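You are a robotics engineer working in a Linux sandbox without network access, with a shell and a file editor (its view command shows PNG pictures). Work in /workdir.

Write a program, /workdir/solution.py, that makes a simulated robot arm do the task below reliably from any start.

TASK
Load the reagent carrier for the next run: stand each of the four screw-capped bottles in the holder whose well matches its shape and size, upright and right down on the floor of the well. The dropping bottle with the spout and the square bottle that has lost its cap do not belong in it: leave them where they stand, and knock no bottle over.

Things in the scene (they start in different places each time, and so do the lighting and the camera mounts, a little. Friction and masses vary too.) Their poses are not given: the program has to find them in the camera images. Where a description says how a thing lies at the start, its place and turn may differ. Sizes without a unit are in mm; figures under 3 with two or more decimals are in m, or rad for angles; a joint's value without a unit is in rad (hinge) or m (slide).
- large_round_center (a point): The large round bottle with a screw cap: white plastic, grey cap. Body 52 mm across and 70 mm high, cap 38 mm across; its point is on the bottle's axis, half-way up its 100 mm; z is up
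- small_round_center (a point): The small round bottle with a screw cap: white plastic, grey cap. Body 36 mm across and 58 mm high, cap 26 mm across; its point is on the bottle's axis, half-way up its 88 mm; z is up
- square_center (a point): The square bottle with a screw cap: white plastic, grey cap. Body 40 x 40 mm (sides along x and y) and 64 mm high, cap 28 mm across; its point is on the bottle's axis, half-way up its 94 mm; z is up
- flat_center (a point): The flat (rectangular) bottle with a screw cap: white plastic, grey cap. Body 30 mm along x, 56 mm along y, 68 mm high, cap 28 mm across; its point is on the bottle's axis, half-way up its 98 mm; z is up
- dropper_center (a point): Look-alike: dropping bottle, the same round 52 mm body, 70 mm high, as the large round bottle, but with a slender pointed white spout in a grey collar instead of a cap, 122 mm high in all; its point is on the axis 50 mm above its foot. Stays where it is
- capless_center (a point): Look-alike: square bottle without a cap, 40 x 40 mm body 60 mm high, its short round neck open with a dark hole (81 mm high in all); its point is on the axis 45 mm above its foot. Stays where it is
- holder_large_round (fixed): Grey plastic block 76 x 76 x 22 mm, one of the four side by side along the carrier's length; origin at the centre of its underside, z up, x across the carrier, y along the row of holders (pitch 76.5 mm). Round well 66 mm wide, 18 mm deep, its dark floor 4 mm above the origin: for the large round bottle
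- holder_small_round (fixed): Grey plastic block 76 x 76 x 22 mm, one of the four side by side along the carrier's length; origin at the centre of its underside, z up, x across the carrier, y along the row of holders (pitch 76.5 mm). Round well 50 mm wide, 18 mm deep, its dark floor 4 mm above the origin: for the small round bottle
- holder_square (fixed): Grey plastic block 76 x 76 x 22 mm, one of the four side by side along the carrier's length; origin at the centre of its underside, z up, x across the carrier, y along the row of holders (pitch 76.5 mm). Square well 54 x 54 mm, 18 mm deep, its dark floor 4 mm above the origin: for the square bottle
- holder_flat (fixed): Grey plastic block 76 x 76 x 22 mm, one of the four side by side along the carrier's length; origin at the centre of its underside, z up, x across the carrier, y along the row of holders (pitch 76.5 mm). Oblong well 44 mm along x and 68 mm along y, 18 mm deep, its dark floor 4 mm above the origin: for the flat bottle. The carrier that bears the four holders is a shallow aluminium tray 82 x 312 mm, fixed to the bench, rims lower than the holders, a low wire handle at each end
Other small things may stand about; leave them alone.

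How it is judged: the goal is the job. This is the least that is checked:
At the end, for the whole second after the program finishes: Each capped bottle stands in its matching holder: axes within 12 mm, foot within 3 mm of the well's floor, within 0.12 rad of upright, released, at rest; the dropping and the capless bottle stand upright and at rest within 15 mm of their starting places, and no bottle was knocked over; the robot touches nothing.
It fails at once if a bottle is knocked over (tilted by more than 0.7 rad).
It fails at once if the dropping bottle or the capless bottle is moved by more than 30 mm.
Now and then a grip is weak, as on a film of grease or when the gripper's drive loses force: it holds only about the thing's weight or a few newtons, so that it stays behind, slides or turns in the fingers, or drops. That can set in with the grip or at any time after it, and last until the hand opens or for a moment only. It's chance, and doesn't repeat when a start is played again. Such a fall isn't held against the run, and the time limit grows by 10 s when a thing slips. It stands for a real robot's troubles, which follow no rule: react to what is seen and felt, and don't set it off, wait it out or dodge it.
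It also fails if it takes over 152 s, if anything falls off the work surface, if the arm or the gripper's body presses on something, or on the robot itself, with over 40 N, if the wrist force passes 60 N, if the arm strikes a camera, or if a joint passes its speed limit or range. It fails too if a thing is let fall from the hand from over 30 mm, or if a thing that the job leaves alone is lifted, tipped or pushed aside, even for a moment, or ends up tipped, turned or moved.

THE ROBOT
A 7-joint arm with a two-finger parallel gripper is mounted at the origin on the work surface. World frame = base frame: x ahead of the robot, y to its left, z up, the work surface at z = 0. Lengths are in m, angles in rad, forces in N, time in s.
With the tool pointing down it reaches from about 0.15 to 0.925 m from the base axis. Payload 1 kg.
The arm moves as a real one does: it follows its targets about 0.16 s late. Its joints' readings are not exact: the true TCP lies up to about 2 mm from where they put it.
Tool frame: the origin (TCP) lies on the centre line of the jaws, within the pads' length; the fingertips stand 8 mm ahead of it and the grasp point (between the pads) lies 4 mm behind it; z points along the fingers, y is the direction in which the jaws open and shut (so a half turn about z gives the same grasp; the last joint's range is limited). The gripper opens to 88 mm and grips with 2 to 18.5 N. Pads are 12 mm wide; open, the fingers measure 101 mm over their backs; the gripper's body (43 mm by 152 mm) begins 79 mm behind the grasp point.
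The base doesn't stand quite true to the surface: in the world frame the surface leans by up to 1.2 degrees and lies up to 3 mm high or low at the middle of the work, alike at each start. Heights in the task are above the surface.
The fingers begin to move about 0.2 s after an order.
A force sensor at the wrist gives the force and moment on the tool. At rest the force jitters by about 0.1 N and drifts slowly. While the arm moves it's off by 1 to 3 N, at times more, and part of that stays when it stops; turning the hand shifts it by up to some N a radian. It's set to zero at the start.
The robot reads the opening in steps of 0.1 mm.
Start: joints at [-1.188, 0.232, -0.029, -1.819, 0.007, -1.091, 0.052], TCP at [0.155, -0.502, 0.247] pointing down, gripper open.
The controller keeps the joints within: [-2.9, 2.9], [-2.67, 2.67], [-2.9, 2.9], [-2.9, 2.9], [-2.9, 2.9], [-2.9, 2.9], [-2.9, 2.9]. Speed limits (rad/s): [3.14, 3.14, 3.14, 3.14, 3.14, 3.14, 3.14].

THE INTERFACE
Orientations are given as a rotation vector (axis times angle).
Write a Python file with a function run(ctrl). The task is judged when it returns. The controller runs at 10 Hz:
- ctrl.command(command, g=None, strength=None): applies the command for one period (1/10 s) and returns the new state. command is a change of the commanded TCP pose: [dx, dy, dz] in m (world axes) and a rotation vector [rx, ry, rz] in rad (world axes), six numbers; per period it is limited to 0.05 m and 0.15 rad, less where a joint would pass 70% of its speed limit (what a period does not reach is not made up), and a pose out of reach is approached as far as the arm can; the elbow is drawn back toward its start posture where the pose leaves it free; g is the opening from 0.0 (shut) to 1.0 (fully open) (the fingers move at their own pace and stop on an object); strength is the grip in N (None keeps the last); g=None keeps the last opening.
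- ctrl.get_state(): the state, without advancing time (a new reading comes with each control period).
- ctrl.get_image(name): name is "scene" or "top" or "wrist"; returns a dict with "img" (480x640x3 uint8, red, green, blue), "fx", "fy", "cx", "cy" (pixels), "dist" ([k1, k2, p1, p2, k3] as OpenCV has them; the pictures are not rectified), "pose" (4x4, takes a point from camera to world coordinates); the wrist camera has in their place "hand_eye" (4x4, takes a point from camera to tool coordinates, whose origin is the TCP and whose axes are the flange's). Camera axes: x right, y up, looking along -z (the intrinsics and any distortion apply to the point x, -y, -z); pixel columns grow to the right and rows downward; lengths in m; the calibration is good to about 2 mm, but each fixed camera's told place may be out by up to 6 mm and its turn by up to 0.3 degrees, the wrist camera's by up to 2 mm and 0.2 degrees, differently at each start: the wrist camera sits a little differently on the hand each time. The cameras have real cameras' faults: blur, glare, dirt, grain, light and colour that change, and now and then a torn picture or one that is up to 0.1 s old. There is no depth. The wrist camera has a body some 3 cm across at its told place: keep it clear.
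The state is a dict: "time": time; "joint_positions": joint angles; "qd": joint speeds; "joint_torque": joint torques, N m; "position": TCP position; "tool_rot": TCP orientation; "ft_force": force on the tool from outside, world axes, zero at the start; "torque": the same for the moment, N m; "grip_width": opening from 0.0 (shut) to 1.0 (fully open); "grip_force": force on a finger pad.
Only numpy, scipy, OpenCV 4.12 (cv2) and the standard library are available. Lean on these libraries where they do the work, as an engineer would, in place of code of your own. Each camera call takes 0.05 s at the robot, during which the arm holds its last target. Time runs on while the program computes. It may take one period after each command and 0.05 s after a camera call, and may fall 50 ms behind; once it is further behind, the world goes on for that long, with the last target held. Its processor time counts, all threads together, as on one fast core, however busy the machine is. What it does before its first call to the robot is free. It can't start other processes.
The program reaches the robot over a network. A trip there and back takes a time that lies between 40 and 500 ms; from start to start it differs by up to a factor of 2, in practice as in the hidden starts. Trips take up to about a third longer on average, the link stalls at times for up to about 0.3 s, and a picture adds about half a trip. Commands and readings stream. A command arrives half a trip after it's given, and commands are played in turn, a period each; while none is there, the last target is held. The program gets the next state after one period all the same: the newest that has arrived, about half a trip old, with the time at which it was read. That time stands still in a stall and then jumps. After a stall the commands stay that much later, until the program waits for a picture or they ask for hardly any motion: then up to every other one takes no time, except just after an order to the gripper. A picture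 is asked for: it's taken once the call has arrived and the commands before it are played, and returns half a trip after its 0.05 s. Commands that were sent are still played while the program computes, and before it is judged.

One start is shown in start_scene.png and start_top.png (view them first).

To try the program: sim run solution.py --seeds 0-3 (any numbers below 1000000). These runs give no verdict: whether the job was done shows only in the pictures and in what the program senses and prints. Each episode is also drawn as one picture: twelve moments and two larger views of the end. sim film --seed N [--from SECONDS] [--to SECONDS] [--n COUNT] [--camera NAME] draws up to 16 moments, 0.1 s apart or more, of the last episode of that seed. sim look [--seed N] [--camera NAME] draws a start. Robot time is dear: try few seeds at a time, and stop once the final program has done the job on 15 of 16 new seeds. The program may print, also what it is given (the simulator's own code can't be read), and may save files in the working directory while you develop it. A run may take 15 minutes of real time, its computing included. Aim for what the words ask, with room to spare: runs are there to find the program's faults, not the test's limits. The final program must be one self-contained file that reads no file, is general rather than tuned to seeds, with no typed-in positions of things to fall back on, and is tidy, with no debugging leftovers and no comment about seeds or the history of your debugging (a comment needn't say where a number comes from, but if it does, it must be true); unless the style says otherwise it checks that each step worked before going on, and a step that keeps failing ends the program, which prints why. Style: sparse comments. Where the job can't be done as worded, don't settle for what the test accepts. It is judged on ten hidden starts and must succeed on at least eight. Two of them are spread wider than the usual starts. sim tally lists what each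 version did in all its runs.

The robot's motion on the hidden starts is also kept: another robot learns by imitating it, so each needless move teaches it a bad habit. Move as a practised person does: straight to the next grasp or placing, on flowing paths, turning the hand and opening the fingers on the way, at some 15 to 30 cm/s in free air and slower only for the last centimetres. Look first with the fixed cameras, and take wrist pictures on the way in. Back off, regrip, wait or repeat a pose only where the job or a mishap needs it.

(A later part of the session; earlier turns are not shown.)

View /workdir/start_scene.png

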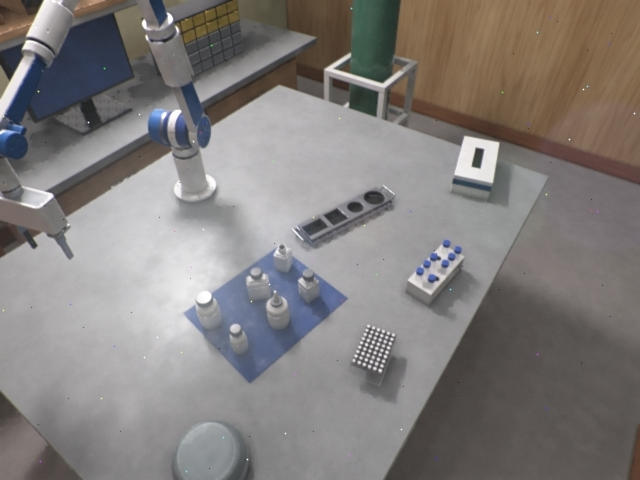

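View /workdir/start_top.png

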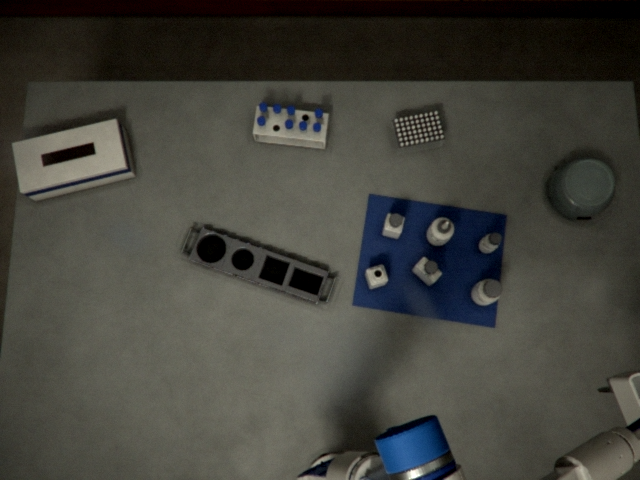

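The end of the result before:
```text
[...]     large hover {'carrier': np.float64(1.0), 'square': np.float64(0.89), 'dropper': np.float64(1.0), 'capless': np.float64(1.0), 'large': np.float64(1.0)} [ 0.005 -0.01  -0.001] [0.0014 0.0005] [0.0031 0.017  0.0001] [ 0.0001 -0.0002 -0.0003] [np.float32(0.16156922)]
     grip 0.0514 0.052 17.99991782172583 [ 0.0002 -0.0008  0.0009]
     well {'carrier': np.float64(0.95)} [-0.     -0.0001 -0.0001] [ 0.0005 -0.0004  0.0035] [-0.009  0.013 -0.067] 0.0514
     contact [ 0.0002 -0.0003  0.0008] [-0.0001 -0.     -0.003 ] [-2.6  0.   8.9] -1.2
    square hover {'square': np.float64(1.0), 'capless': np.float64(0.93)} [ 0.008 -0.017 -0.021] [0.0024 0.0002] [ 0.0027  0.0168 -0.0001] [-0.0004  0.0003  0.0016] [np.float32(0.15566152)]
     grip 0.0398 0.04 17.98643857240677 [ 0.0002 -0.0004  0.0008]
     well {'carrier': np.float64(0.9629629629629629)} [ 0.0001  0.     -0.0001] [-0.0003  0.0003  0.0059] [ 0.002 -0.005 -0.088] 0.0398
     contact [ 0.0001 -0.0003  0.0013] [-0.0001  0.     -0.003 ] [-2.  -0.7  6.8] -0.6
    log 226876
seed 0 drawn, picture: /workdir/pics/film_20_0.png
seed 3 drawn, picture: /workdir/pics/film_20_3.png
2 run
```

View /workdir/pics/film_20_3.png

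```bash
cd /workdir; cat > show.py <<'E'
import pickle,sys,cv2,numpy as np
np.set_printoptions(precision=1,suppress=True,linewidth=170,floatmode='fixed')
L,P=pickle.load(open(f'd/r_{sys.argv[1]}.pkl','rb'))
if len(sys.argv)>2:
  for s in L:
    if float(sys.argv[2])<=s['time']<=float(sys.argv[3]): print(f"{s['time']:.2f} {s['tag']:14s}",s['cmd']*1e3,s['position']*1e3,s['ft_force'],s['torque']*100,f"{s['grip_width']*88:.1f} {s['grip_force']:.1f}")
I=[]
for p in P[2:]:
    i=p[1]['img'][...,::-1].copy();cv2.putText(i,f"{p[4]} {p[2]['time']:.1f}",(5,20),0,.7,(0,0,255),2);I.append(i)
while len(I)%3:I.append(I[0]*0)
cv2.imwrite('m.png',np.vstack([np.hstack(I[i:i+3]) for i in range(0,len(I),3)]))
E
python3 show.py 226876 0 19
```

View /workdir/m.png

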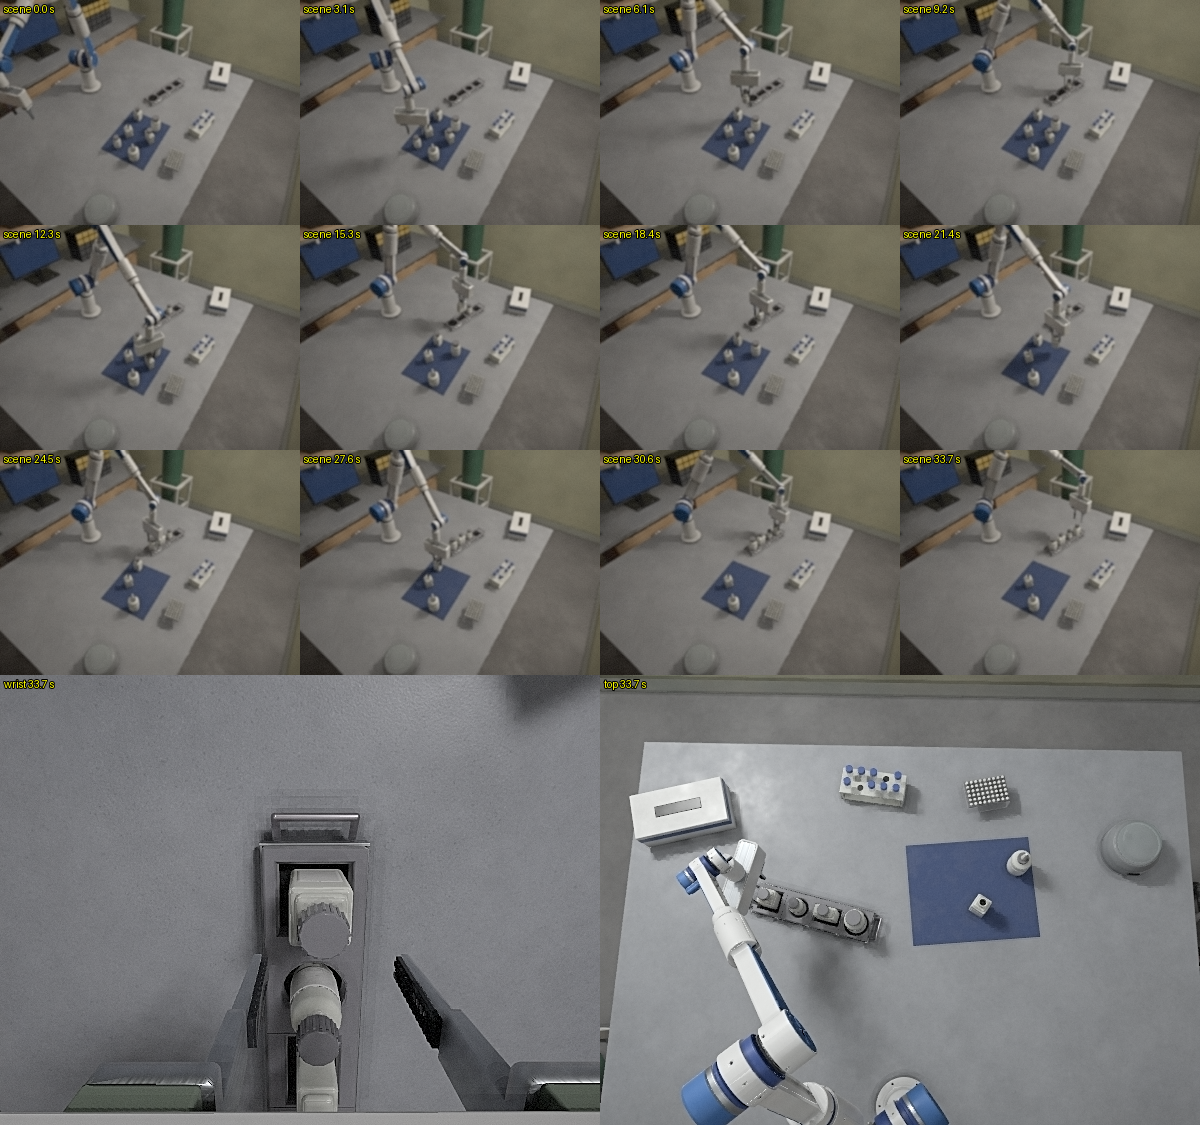

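```text
0.11                [ 155.0 -501.2  246.1] [ 155.0 -501.2  246.1] [ 0.1  0.1 -0.1] [ 0.4  0.7 -0.1] 88.0 0.0
0.23                [ 155.0 -501.2  246.1] [ 155.0 -501.2  246.1] [ 0.1 -0.1 -0.1] [ 1.0 -0.4  0.6] 88.0 0.0
0.98 small go       [ 156.2 -500.4  246.1] [ 155.0 -501.2  246.1] [-0.1 -0.3 -0.1] [ 0.3 -0.5  0.2] 88.0 0.0
1.08 small go       [ 163.7 -495.5  246.1] [ 155.0 -501.2  246.2] [-0.1 -0.1 -0.5] [0.2 0.6 0.6] 88.0 0.0
1.18 small go       [ 179.9 -484.8  246.1] [ 157.2 -499.9  246.7] [-0.1 -0.8 -0.5] [-1.6  1.6 -0.4] 88.0 0.0
1.28 small go       [ 202.1 -470.2  246.1] [ 166.2 -494.1  246.7] [ 0.0 -0.4 -0.5] [-0.7  2.8  0.2] 83.9 0.0
1.38 small go       [ 225.2 -455.0  246.1] [ 182.9 -483.4  246.6] [-0.9 -0.5  0.8] [ 1.3 -0.2  0.4] 67.8 0.0
1.48 small go       [ 248.3 -439.8  246.1] [ 204.1 -469.8  246.6] [ 0.8 -0.4 -1.3] [-1.2  1.7 -0.9] 61.0 0.0
1.58 small go       [ 271.4 -424.6  246.1] [ 226.8 -455.0  246.7] [-1.4 -1.0  0.7] [-0.4 -0.5 -0.5] 60.1 0.0
1.68 small go       [ 294.6 -409.4  246.1] [ 249.8 -439.9  246.8] [1.8 0.2 0.8] [ 0.8 -1.2 -0.9] 60.0 0.0
1.78 small go       [ 317.7 -394.2  246.1] [ 272.9 -424.7  246.8] [ 0.3 -0.2 -0.5] [-0.7 -0.3  0.2] 60.0 0.0
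1.88 small go       [ 340.8 -378.9  246.1] [ 296.0 -409.5  246.8] [-0.3 -1.2 -2.4] [-0.2  1.4 -0.2] 60.0 0.0
1.98 small go       [ 364.0 -363.7  246.1] [ 318.6 -393.8  246.8] [ 0.8 -0.5  0.0] [ 0.3 -0.4 -0.0] 60.0 0.0
2.08 small go       [ 387.1 -348.5  245.8] [ 341.0 -378.0  247.0] [-1.5  0.5  0.6] [-0.1  1.1 -0.7] 60.0 0.0
2.18 small go       [ 410.2 -333.3  240.4] [ 364.2 -362.9  247.1] [-0.4 -0.2 -0.8] [ 0.6 -1.8  1.0] 60.0 0.0
2.28 small go       [ 433.4 -318.1  224.7] [ 387.3 -347.9  245.4] [1.3 0.3 0.2] [-0.2 -0.5 -0.7] 60.0 0.0
2.38 small go       [ 456.4 -303.0  202.0] [ 410.7 -333.0  238.2] [-1.2  1.0  1.9] [ 0.3  1.9 -0.8] 60.0 0.0
2.48 small go       [ 476.1 -290.0  178.2] [ 434.3 -318.3  223.4] [-0.6 -0.8 -0.2] [0.6 1.5 0.3] 60.0 0.0
2.58 small go       [ 487.8 -282.3  154.6] [ 457.1 -304.2  203.2] [ 0.7 -0.7 -1.9] [ 0.9 -1.5 -0.4] 60.0 0.0
2.68 small go       [ 491.4 -279.9  134.8] [ 475.1 -291.9  180.1] [ 0.8  0.2 -1.8] [ 2.8 -2.0 -1.2] 60.0 0.0
2.78 small go       [ 491.6 -279.8  124.9] [ 486.6 -283.1  157.6] [ 0.3 -1.1 -0.5] [ 0.7 -2.6 -0.1] 60.0 0.0
2.88 small go       [ 491.6 -279.8  123.3] [ 491.4 -278.6  139.7] [-0.2 -0.3 -1.0] [ 1.1 -0.9  0.3] 60.0 0.0
3.02 small go       [ 491.6 -279.8  123.3] [ 492.0 -278.8  128.0] [-0.3 -0.5 -0.8] [ 1.5 -0.1 -2.2] 60.0 0.0
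3.12 small take     [ 491.5 -279.7  121.2] [ 492.0 -279.9  125.7] [-0.3  0.2 -0.4] [-0.2  0.7 -0.4] 60.0 0.0
3.22 small take     [ 491.0 -279.2  111.0] [ 492.1 -280.3  124.4] [-0.0 -0.7  0.3] [ 0.5 -0.5 -0.7] 60.0 0.0
3.32 small take     [ 490.3 -278.6   98.1] [ 492.1 -280.4  119.9] [ 0.6 -0.8  0.4] [ 0.5  0.4 -1.1] 60.0 0.0
3.42 small take     [ 490.1 -278.3   85.2] [ 491.4 -279.9  110.1] [-0.5  0.3  0.2] [0.6 0.2 0.1] 60.0 0.0
3.52 small take     [ 490.1 -278.3   72.3] [ 490.5 -279.2   97.6] [-0.5  0.3  0.2] [ 0.7 -0.2 -0.5] 60.0 0.0
3.62 small take     [ 490.1 -278.3   59.3] [ 490.1 -278.8   84.6] [ 0.0 -0.1 -0.4] [-0.3  1.3  0.9] 60.0 0.0
3.72 small take     [ 490.1 -278.3   49.2] [ 490.1 -278.7   71.7] [ 0.3 -0.4  0.2] [1.4 1.5 0.1] 60.0 0.0
3.82 small take     [ 490.1 -278.3   47.1] [ 490.0 -278.5   59.7] [1.5 0.3 0.1] [ 0.2  0.9 -0.3] 60.0 0.0
3.92 small take     [ 490.1 -278.3   47.1] [ 489.6 -278.5   51.5] [0.4 0.5 0.1] [ 0.4  0.8 -0.7] 60.0 0.0
4.02 small take     [ 490.1 -278.3   47.1] [ 489.9 -278.6   48.5] [ 0.4 -0.2 -0.3] [ 1.8 -0.5  1.0] 60.0 0.0
4.12 small take     [ 490.1 -278.3   47.1] [ 489.9 -278.6   47.8] [-0.1 -0.1 -0.1] [ 1.8  0.1 -0.9] 56.0 0.0
4.22 small take     [ 490.1 -278.3   47.1] [ 489.6 -278.5   47.6] [ 0.2  0.0 -0.2] [ 0.6  1.4 -0.4] 39.8 0.0
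4.32 small take     [ 490.1 -278.3   47.1] [ 489.6 -278.4   47.5] [ 0.0 -0.1  0.5] [ 0.8 -0.5 -1.1] 35.4 18.0
4.42 small take     [ 490.1 -278.3   47.1] [ 489.6 -278.5   47.5] [-0.4  0.1  0.8] [ 3.5  6.5 -1.2] 35.4 18.0
4.52 small carry    [ 490.1 -278.3   48.7] [ 489.7 -278.5   47.5] [-0.9  0.5  1.1] [ 8.0 12.6 -1.7] 35.4 18.0
4.62 small carry    [ 490.1 -278.3   58.3] [ 489.8 -278.5   47.6] [-0.2 -0.1 -1.0] [-0.2  1.4 -0.1] 35.4 18.0
4.72 small carry    [ 490.1 -278.3   77.7] [ 489.0 -278.1   49.9] [-0.1  0.6 -2.0] [-1.0  0.3 -0.1] 35.4 18.0
4.82 small carry    [ 490.1 -277.2  101.1] [ 488.9 -278.1   60.9] [-0.5  0.7 -2.3] [1.4 1.8 0.2] 35.4 18.0
4.92 small carry    [ 489.9 -269.1  124.6] [ 489.6 -278.2   79.7] [-0.3  0.5 -2.6] [0.3 1.0 0.1] 35.4 18.0
5.02 small carry    [ 489.6 -250.7  147.3] [ 490.1 -275.6  102.0] [ 1.0 -0.4 -2.0] [-2.8 -0.1  0.4] 35.4 18.0
5.12 small carry    [ 489.1 -224.9  163.2] [ 490.1 -266.3  125.0] [ 1.1 -1.6 -1.2] [-4.5  0.7 -0.1] 35.4 18.0
5.22 small carry    [ 488.6 -197.4  169.1] [ 491.2 -249.1  146.6] [-0.2 -2.3 -0.6] [-1.5 -0.5  0.7] 35.4 18.0
5.32 small carry    [ 488.1 -170.0  169.5] [ 491.0 -226.1  161.7] [ 1.0 -1.7 -0.2] [-1.0  0.7 -0.4] 35.4 18.0
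5.42 small carry    [ 487.6 -142.6  169.5] [ 490.5 -199.5  168.5] [-0.1  0.6  0.0] [-0.1  1.8 -1.0] 35.4 18.0
5.52 small carry    [ 487.1 -115.2  169.5] [ 489.5 -171.7  170.4] [-0.6 -0.0 -1.7] [ 1.4  1.1 -0.6] 35.4 18.0
5.62 small carry    [486.6 -87.8 169.5] [ 488.9 -144.2  170.8] [ 0.4  0.2 -1.0] [-0.9 -0.1 -0.1] 35.4 18.0
5.72 small carry    [486.1 -60.4 169.5] [ 488.4 -116.7  170.9] [-0.9  1.5  0.9] [ 0.6  1.5 -0.1] 35.4 18.0
5.82 small carry    [485.6 -33.0 169.5] [488.0 -89.3 170.9] [ 0.6 -0.5 -1.8] [ 0.8  0.7 -0.2] 35.4 18.0
5.92 small carry    [485.1  -5.6 169.5] [487.6 -61.9 170.9] [-2.3  1.0 -1.2] [-0.2  1.3  0.3] 35.4 18.0
6.02 small carry    [484.6  21.8 169.5] [487.2 -34.5 170.9] [-0.5 -0.8 -2.0] [-0.1  1.3  0.0] 35.4 18.0
6.12 small carry    [484.1  49.2 169.5] [486.8  -7.0 170.9] [ 0.8 -1.5 -0.8] [-0.3  1.2 -0.0] 35.4 18.0
6.22 small carry    [483.6  76.6 169.5] [486.4  20.4 170.9] [-1.8 -0.1 -1.1] [ 0.4  2.5 -0.1] 35.4 18.0
6.32 small carry    [483.1 104.1 169.5] [485.4  47.7 171.0] [-1.2  0.4 -1.7] [-0.3  0.2  0.3] 35.4 18.0
6.42 small carry    [482.6 131.5 169.5] [484.4  75.0 171.2] [ 0.7  0.7 -2.1] [-0.0 -0.0 -0.2] 35.4 18.0
6.52 small carry    [482.1 158.9 169.5] [484.1 102.3 171.3] [-1.3 -0.7 -1.7] [-0.4  2.0 -1.2] 35.4 18.0
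6.62 small carry    [481.6 186.3 169.5] [483.7 129.7 171.4] [ 0.4  0.8 -0.3] [ 0.0  1.5 -0.3] 35.4 18.0
6.72 small carry    [481.1 213.7 168.7] [483.3 157.1 171.4] [-0.3  0.5 -1.5] [0.6 0.9 1.0] 35.4 18.0
6.82 small carry    [480.6 240.9 161.3] [482.9 184.5 171.1] [-0.1 -0.6 -1.1] [ 0.9  0.4 -0.5] 35.4 18.0
6.92 small carry    [480.2 264.0 144.3] [482.8 212.0 168.7] [ 1.7 -0.5 -0.5] [ 1.2 -0.1 -1.3] 35.4 18.0
7.02 small carry    [479.9 277.5 122.2] [482.7 238.2 160.1] [ 1.4 -0.7 -0.1] [ 2.0 -0.4 -0.1] 35.4 18.0
7.12 small carry    [479.9 281.6 103.7] [482.0 260.2 144.0] [ 1.5  1.3 -2.1] [ 2.1 -0.1 -0.8] 35.4 18.0
7.22 small carry    [479.9 281.7  94.5] [481.2 274.8 124.9] [ 0.2  0.2 -2.1] [ 7.4 -1.1  0.3] 35.4 18.0
7.32 small carry    [479.9 281.7  92.9] [481.0 280.3 108.9] [-0.6  0.0 -1.5] [ 2.7  1.0 -2.1] 35.4 18.0
7.44 small carry    [479.9 281.7  92.9] [480.4 280.8  97.8] [-0.3 -0.1 -1.5] [-0.0  2.1 -0.8] 35.4 18.0
7.54 small lower    [480.0 281.7  90.3] [480.6 280.9  95.3] [ 0.2 -0.2 -1.2] [ 0.0  1.2 -1.3] 35.4 18.0
7.64 small lower    [480.2 281.8  83.4] [480.8 281.3  93.9] [-0.3 -0.3 -1.0] [-0.3  1.4  0.1] 35.4 18.0
7.74 small lower    [480.5 281.8  76.4] [480.9 281.4  90.1] [-0.2 -0.5 -0.8] [ 0.0 -0.0 -0.7] 35.4 18.0
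7.84 small lower    [480.5 281.8  69.4] [480.8 281.3  83.7] [-0.7 -1.1 -0.9] [0.7 1.2 0.6] 35.4 18.0
7.94 small lower    [480.5 281.8  62.5] [480.6 281.3  76.5] [-0.6  0.2 -0.6] [ 0.5  1.9 -1.0] 35.4 18.0
8.04 small lower    [480.5 281.8  55.5] [480.5 281.4  69.4] [-0.3 -0.1 -0.9] [ 0.5  0.7 -0.6] 35.4 18.0
8.14 small lower    [480.5 281.8  52.9] [480.5 281.4  62.4] [-0.3 -0.3 -0.8] [1.0 1.2 0.2] 35.4 18.0
8.24 small creep    [480.5 281.8  51.4] [480.3 281.3  56.8] [-0.3 -0.1 -1.5] [ 1.7  1.3 -1.5] 35.4 18.0
8.34 small creep    [480.5 281.8  49.9] [480.3 281.4  53.7] [-0.1 -0.5 -1.0] [-0.2  0.2 -0.9] 35.4 18.0
8.44 small creep    [480.5 281.8  48.4] [480.5 281.4  52.5] [-1.5 -0.3  8.4] [-13.9  36.8   0.4] 35.4 18.0
8.54 small open     [480.5 281.8  48.4] [480.5 281.4  52.5] [-4.2 -1.7 14.3] [-33.0  85.4  -1.1] 35.4 18.0
8.64 small open     [480.5 281.8  48.4] [480.6 281.5  52.4] [-5.6 -2.0 17.1] [-45.3 109.8  -1.0] 35.4 18.0
8.74 small open     [480.5 281.8  48.4] [481.5 282.1  51.3] [-0.0  0.3 -0.1] [2.0 0.7 0.2] 39.4 0.0
8.84 small open     [480.5 281.8  48.4] [480.5 281.5  49.1] [-0.5  0.1 -0.5] [ 0.7 -0.1 -0.0] 50.1 0.0
8.94 flat go        [480.5 281.8  50.1] [480.0 281.1  48.4] [ 0.1  0.0 -0.3] [-0.1 -0.0 -0.7] 51.7 0.0
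9.04 flat go        [480.5 281.8  60.3] [479.7 280.9  48.4] [ 0.0  0.4 -0.3] [ 1.7  0.8 -1.6] 51.9 0.0
9.14 flat go        [480.5 281.8  80.4] [479.2 280.6  51.5] [ 0.4 -0.4 -0.9] [0.5 1.9 0.5] 52.0 0.0
9.24 flat go        [480.5 281.7 104.2] [479.4 280.6  63.2] [-0.5  0.1 -0.7] [-0.0  1.0  0.7] 52.0 0.0
9.34 flat go        [481.9 277.3 123.5] [480.2 281.0  82.5] [-1.1 -0.4  0.4] [ 0.6  2.3 -1.5] 52.0 0.0
9.44 flat go        [486.1 263.4 132.6] [480.9 280.7 103.8] [-1.3  0.1  0.3] [1.6 1.6 0.5] 52.0 0.0
9.54 flat go        [493.2 240.3 133.8] [483.0 275.5 121.0] [ 0.0 -0.1  0.7] [ 4.4  2.1 -0.1] 53.3 0.0
9.64 flat go        [501.3 213.6 133.8] [487.9 261.7 130.5] [-0.9  1.3  0.3] [ 2.7  3.7 -0.4] 53.9 0.0
9.74 flat go        [509.5 186.9 133.8] [495.4 240.5 134.3] [ 0.8 -0.5  1.0] [0.8 1.1 0.1] 54.0 0.0
9.84 flat go        [517.7 160.1 133.8] [502.9 214.7 135.0] [-0.2 -0.9  0.2] [ 0.9  1.4 -0.5] 54.0 0.0
9.94 flat go        [525.9 133.4 133.8] [510.9 188.0 135.1] [-0.4 -1.1  0.5] [-1.2  0.8  0.7] 54.0 0.0
10.04 flat go        [534.1 106.7 133.8] [519.2 161.3 135.2] [-0.2  1.7 -1.1] [2.7 1.3 0.5] 54.0 0.0
10.14 flat go        [542.2  79.9 133.8] [526.6 134.3 135.2] [-1.6  0.9 -0.7] [-0.4  2.2 -0.8] 54.0 0.0
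10.24 flat go        [550.4  53.2 133.8] [534.7 107.5 135.7] [ 1.0 -1.6 -0.3] [0.1 2.3 0.0] 54.0 0.0
10.34 flat go        [558.6  26.4 133.8] [543.0  80.8 135.8] [-0.5 -0.6 -0.9] [ 1.9  0.6 -1.1] 54.0 0.0
10.44 flat go        [566.8  -0.3 133.8] [551.2  54.1 135.8] [-2.3 -1.0 -1.9] [ 0.8  2.0 -0.5] 54.0 0.0
10.54 flat go        [575.0 -27.1 133.8] [559.5  27.4 135.8] [-0.3  0.4  1.1] [1.3 1.7 0.6] 54.0 0.0
10.64 flat go        [583.1 -53.8 133.8] [567.7   0.5 135.9] [-1.4 -0.2 -1.6] [0.9 1.8 0.7] 54.0 0.0
10.74 flat go        [591.3 -80.6 133.8] [575.8 -26.9 135.9] [ 0.3  1.4 -2.0] [-0.2  1.3 -0.7] 54.0 0.0
10.84 flat go        [ 599.5 -107.2  133.8] [583.8 -54.5 136.0] [-0.3  1.0 -1.7] [1.3 0.9 0.0] 54.0 0.0
10.94 flat go        [ 606.5 -130.4  133.8] [591.9 -81.3 136.0] [-0.5 -0.3 -0.3] [0.6 2.1 0.7] 54.0 0.0
11.04 flat go        [ 610.8 -144.3  133.8] [ 599.7 -107.0  136.0] [-0.9  0.2  0.2] [ 0.6  1.9 -0.1] 54.0 0.0
11.14 flat go        [ 612.1 -148.7  133.8] [ 606.0 -128.5  136.0] [-0.0 -0.3 -1.5] [-0.9  2.3 -1.5] 54.0 0.0
11.24 flat go        [ 612.2 -148.8  133.8] [ 609.7 -142.1  135.8] [-1.0  0.3 -0.1] [-2.9  0.8  0.1] 54.0 0.0
11.34 flat go        [ 612.2 -148.8  133.8] [ 611.3 -147.4  135.4] [-0.3 -0.3 -0.3] [-1.4 -0.4 -0.2] 54.0 0.0
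11.47 flat go        [ 612.2 -148.8  133.8] [ 612.0 -148.4  134.9] [-0.6  0.2 -0.6] [ 1.0  1.6 -0.9] 54.0 0.0
11.57 flat take      [ 612.3 -148.9  131.6] [ 612.2 -148.5  134.6] [-0.6  0.2 -0.4] [0.8 2.0 0.6] 54.0 0.0
11.68 flat take      [ 612.7 -149.1  121.3] [ 612.2 -148.4  133.8] [-0.9 -0.2 -0.1] [ 1.4  5.2 -0.7] 54.0 0.0
11.78 flat take      [ 613.1 -149.5  108.3] [ 614.0 -148.5  130.3] [-0.5 -0.4 -0.2] [-0.6  0.6 -0.7] 54.0 0.0
11.88 flat take      [ 613.3 -149.6   95.2] [ 614.7 -148.2  120.7] [ 0.6  0.6 -0.1] [-0.6 -0.3 -0.1] 54.0 0.0
11.97 flat take      [ 613.3 -149.6   82.1] [ 614.2 -148.6  107.8] [-0.2  0.4 -1.2] [-0.9  4.0  0.5] 54.0 0.0
12.07 flat take      [ 613.3 -149.6   69.1] [ 613.7 -149.6   94.6] [-0.1 -0.8 -0.8] [-0.4  2.1  0.3] 54.0 0.0
12.18 flat take      [ 613.3 -149.6   58.8] [ 613.4 -150.5   81.6] [-0.2 -0.2  0.6] [-0.2  0.9 -0.4] 54.0 0.0
12.28 flat take      [ 613.3 -149.6   56.6] [ 613.0 -151.0   69.4] [-0.6  0.1  0.6] [-1.3 -0.9 -0.4] 54.0 0.0
12.38 flat take      [ 613.3 -149.6   56.6] [ 612.7 -150.7   61.0] [-0.7  0.4 -0.3] [-1.3  1.6  0.0] 54.0 0.0
12.47 flat take      [ 613.3 -149.6   56.6] [ 613.0 -150.5   58.0] [-0.5 -0.3 -0.4] [-0.7  2.2 -0.5] 54.0 0.0
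12.57 flat take      [ 613.3 -149.6   56.6] [ 613.4 -150.3   57.5] [-0.2  0.1 -0.2] [ 0.4  1.6 -1.0] 50.0 0.0
12.68 flat take      [ 613.3 -149.6   56.6] [ 613.6 -150.2   57.4] [-0.1  0.1 -0.4] [-0.5  2.1 -0.0] 33.7 0.0
12.78 flat take      [ 613.3 -149.6   56.6] [ 613.6 -150.1   57.4] [-0.1 -0.1  0.4] [ 0.4  0.2 -1.5] 29.8 18.0
12.88 flat take      [ 613.3 -149.6   56.6] [ 613.5 -150.1   57.4] [-0.2  0.0  1.0] [ 0.2 -2.7 -1.1] 29.8 18.0
12.97 flat carry     [ 613.3 -149.6   58.3] [ 613.5 -150.1   57.4] [ 0.2 -0.1  1.6] [-0.2 -7.5 -1.1] 29.8 18.0
13.07 flat carry     [ 613.3 -149.6   68.4] [ 613.4 -150.1   57.4] [ 0.3 -0.6  0.9] [ -4.3 -11.3   0.4] 29.8 18.0
13.18 flat carry     [ 613.3 -149.6   88.5] [ 611.2 -149.3   58.8] [ 0.0  0.1 -2.5] [1.3 1.2 0.3] 29.8 18.0
13.28 flat carry     [ 613.3 -149.6  112.5] [ 610.7 -149.2   69.8] [-0.8 -1.9 -2.4] [ 1.1  2.8 -0.2] 29.8 18.0
13.38 flat carry     [ 613.3 -149.6  136.4] [ 612.2 -149.7   89.8] [ 1.3 -1.3  0.7] [0.8 0.4 0.4] 29.8 18.0
13.47 flat carry     [ 612.9 -148.6  160.0] [ 612.8 -149.8  112.7] [ 1.1 -0.3 -1.6] [-1.2  0.5 -1.4] 29.8 18.0
13.57 flat carry     [ 610.1 -142.1  178.0] [ 612.9 -149.8  136.4] [-1.3 -0.5 -4.1] [1.6 0.9 0.9] 29.8 18.0
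13.68 flat carry     [ 603.9 -127.5  185.5] [ 611.7 -148.9  158.5] [-0.7 -1.1 -1.7] [-3.5  0.4  1.4] 29.8 18.0
13.78 flat carry     [ 594.8 -106.1  186.2] [ 609.0 -141.8  175.1] [-0.1 -1.7  0.4] [-5.3  1.5  0.4] 29.8 18.0
13.88 flat carry     [584.8 -82.6 186.2] [ 603.9 -126.8  183.9] [-1.3 -2.6 -1.0] [-3.3 -1.1 -0.8] 29.8 18.0
13.97 flat carry     [574.8 -59.1 186.2] [ 594.7 -106.3  186.2] [-1.6  1.0 -1.9] [-1.1  1.0 -0.1] 29.8 18.0
14.07 flat carry     [564.8 -35.6 186.2] [585.0 -83.4 186.8] [-3.8  0.2  0.1] [-1.3 -0.1 -0.7] 29.8 18.0
14.18 flat carry     [554.7 -12.1 186.2] [575.2 -60.0 187.0] [ 0.3 -0.8 -1.8] [ 0.2 -0.2 -1.7] 29.8 18.0
14.28 flat carry     [544.7  11.4 186.2] [565.2 -36.4 187.1] [-0.2  1.1 -1.8] [ 0.2  2.4 -0.9] 29.8 18.0
14.38 flat carry     [534.7  34.9 186.2] [555.3 -12.9 187.2] [ 0.0  0.8 -0.8] [-0.7  1.1 -0.4] 29.8 18.0
14.47 flat carry     [524.7  58.4 186.2] [545.3  10.6 187.2] [-0.2 -0.3 -1.8] [ 0.1  2.9 -0.2] 29.8 18.0
14.57 flat carry     [514.7  81.9 186.2] [535.4  34.1 187.2] [-0.1 -1.5 -1.4] [-1.8  1.5  1.5] 29.8 18.0
14.68 flat carry     [504.7 105.4 186.2] [525.4  57.7 187.2] [-0.4 -2.1 -2.4] [-0.7  0.6 -1.2] 29.8 18.0
14.78 flat carry     [494.6 128.9 186.2] [515.5  81.2 187.2] [-0.3 -0.0 -1.0] [-2.0  1.4 -0.7] 29.8 18.0
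14.88 flat carry     [484.6 152.4 185.2] [505.5 104.7 187.2] [-0.9 -1.0 -1.2] [-0.6  1.2 -1.3] 29.8 18.0
14.97 flat carry     [474.8 175.4 176.8] [495.6 128.2 186.9] [-1.0  0.3 -1.5] [-1.9  1.2 -0.1] 29.8 18.0
15.07 flat carry     [466.9 193.9 158.0] [486.2 151.7 184.0] [-1.5 -1.5 -0.9] [-0.8  1.3 -0.4] 29.8 18.0
15.18 flat carry     [462.5 204.4 134.3] [477.6 173.6 175.3] [0.4 0.5 1.7] [3.6 1.5 0.9] 29.8 18.0
15.28 flat carry     [461.1 207.6 114.2] [470.4 190.8 158.1] [-2.3 -0.7 -1.3] [2.8 2.6 0.9] 29.8 18.0
15.38 flat carry     [461.0 207.7 104.1] [465.1 202.1 137.0] [ 0.7  1.3 -1.5] [3.4 5.0 1.1] 29.8 18.0
15.47 flat carry     [461.0 207.7 102.4] [462.2 206.6 119.3] [-0.4  0.5 -2.2] [1.7 2.3 0.2] 29.8 18.0
15.61 flat carry     [461.0 207.7 102.4] [461.4 207.3 107.3] [-0.4 -0.1 -2.2] [ 1.9  1.4 -1.0] 29.8 18.0
15.71 flat lower     [461.3 207.7  99.7] [461.7 207.4 104.8] [ 0.2 -0.5 -1.5] [-1.5  0.0 -0.2] 29.8 18.0
15.81 flat lower     [462.0 207.6  92.7] [462.0 207.5 103.3] [-0.2 -0.3 -1.5] [-1.5  1.3  1.8] 29.8 18.0
15.91 flat lower     [462.6 207.5  85.7] [462.4 207.4  99.4] [-0.2 -0.3 -1.7] [-2.7  1.4 -1.7] 29.8 18.0
16.01 flat lower     [462.6 207.5  78.7] [462.5 207.1  93.0] [-0.5 -0.8 -1.7] [-0.2  1.4  0.9] 29.8 18.0
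16.11 flat lower     [462.6 207.5  71.7] [462.6 207.0  85.8] [-1.0 -0.2 -2.9] [-1.9  0.9  0.1] 29.8 18.0
16.21 flat lower     [462.6 207.5  64.7] [462.6 207.1  78.6] [ 0.2 -0.7 -1.2] [-0.5  1.2 -0.2] 29.8 18.0
16.31 flat lower     [462.6 207.5  62.0] [462.6 207.1  71.6] [-0.2 -0.5 -1.0] [-1.0  0.5 -0.8] 29.8 18.0
16.41 flat creep     [462.6 207.5  60.5] [462.3 207.0  66.0] [-1.5 -0.8 -1.5] [-0.9  1.7  0.2] 29.8 18.0
16.51 flat creep     [462.6 207.5  59.0] [462.4 207.1  62.8] [-0.9 -0.6 -1.6] [-0.0  1.2  1.4] 29.8 18.0
16.61 flat creep     [462.6 207.5  57.5] [462.2 207.0  60.9] [-0.5 -0.1 -1.3] [-2.4  0.5 -0.1] 29.8 18.0
16.71 flat creep     [462.6 207.5  56.0] [462.1 206.9  59.7] [-3.0 -1.2  8.5] [-11.0  40.7   1.2] 29.8 18.0
16.81 flat open      [462.6 207.5  56.0] [462.8 207.1  59.6] [-4.7 -1.5 12.9] [-20.0  67.6  -0.0] 29.8 18.0
16.91 flat open      [462.6 207.5  56.0] [463.3 207.2  59.6] [-4.8 -1.3 15.4] [-23.4  84.3   1.5] 29.8 18.0
17.01 flat open      [462.6 207.5  56.0] [463.9 207.7  58.6] [-0.3 -0.2  0.6] [-2.3 -0.1 -0.7] 33.8 0.0
17.11 flat open      [462.6 207.5  56.0] [462.6 207.1  56.7] [ 0.0 -0.2  0.1] [0.2 1.4 0.1] 44.2 0.0
17.21 large go       [462.6 207.5  57.5] [461.8 206.7  56.0] [-0.0 -0.5 -0.2] [-0.7  3.1  0.4] 45.8 0.0
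17.31 large go       [462.6 207.5  66.5] [462.1 206.8  56.3] [ 0.0 -0.1 -0.4] [ 0.0  1.5 -0.4] 46.0 0.0
17.41 large go       [462.6 207.5  84.8] [461.7 206.7  59.0] [-0.4 -0.7 -0.9] [-0.4  1.6  0.6] 46.0 0.0
17.51 large go       [462.6 207.5 107.4] [461.7 206.6  69.4] [-0.5 -0.5 -1.9] [-1.5  1.1 -0.3] 46.0 0.0
17.61 large go       [462.9 206.9 126.1] [462.3 206.8  87.1] [-1.4  0.6  0.2] [ 0.1  2.6 -0.8] 46.0 0.0
17.71 large go       [465.7 201.3 135.5] [463.1 207.0 107.2] [1.4 0.6 0.9] [-2.1  2.6 -1.3] 46.0 0.0
17.81 large go       [472.7 187.0 137.2] [464.4 205.8 123.9] [-0.9  0.8  0.6] [1.4 2.9 0.2] 50.1 0.0
17.91 large go       [483.3 165.4 137.2] [467.7 199.2 133.2] [-1.9  0.4 -0.8] [1.8 2.9 2.8] 66.2 0.0
18.01 large go       [495.1 141.4 137.2] [474.5 184.5 136.5] [-0.3 -1.0 -0.4] [-0.5  2.7 -0.6] 74.8 0.0
18.11 large go       [506.9 117.5 137.2] [484.6 164.3 138.3] [-1.6 -1.0 -1.4] [-0.5  0.8  0.3] 75.8 0.0
18.21 large go       [518.7  93.6 137.2] [495.9 141.4 138.7] [ 1.0 -1.1  0.4] [-1.6  1.0 -1.2] 76.0 0.0
18.31 large go       [530.4  69.6 137.2] [507.6 117.6 138.7] [0.0 1.3 1.4] [ 0.1  0.1 -0.0] 76.0 0.0
18.41 large go       [542.2  45.7 137.2] [519.4  93.7 138.7] [-1.6  0.5  0.5] [-1.2  1.4  2.3] 76.0 0.0
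18.51 large go       [554.0  21.8 137.2] [531.1  69.8 138.7] [ 1.5 -0.1  1.2] [-2.4  0.6 -0.2] 76.0 0.0
18.61 large go       [565.8  -2.2 137.2] [542.9  45.9 138.8] [ 1.0  0.6 -0.3] [ 0.1 -0.7  0.2] 76.0 0.0
18.71 large go       [577.4 -25.8 137.2] [554.7  22.0 138.8] [-0.8  0.5 -2.1] [-0.5  1.2  0.6] 76.0 0.0
18.81 large go       [586.9 -45.1 137.2] [566.5  -1.8 138.8] [-1.1 -0.2 -1.1] [-1.5  0.0  0.2] 76.0 0.0
18.91 large go       [592.3 -56.0 137.2] [577.5 -24.4 138.8] [ 1.0  0.3 -0.3] [0.2 0.5 0.2] 76.0 0.0
```

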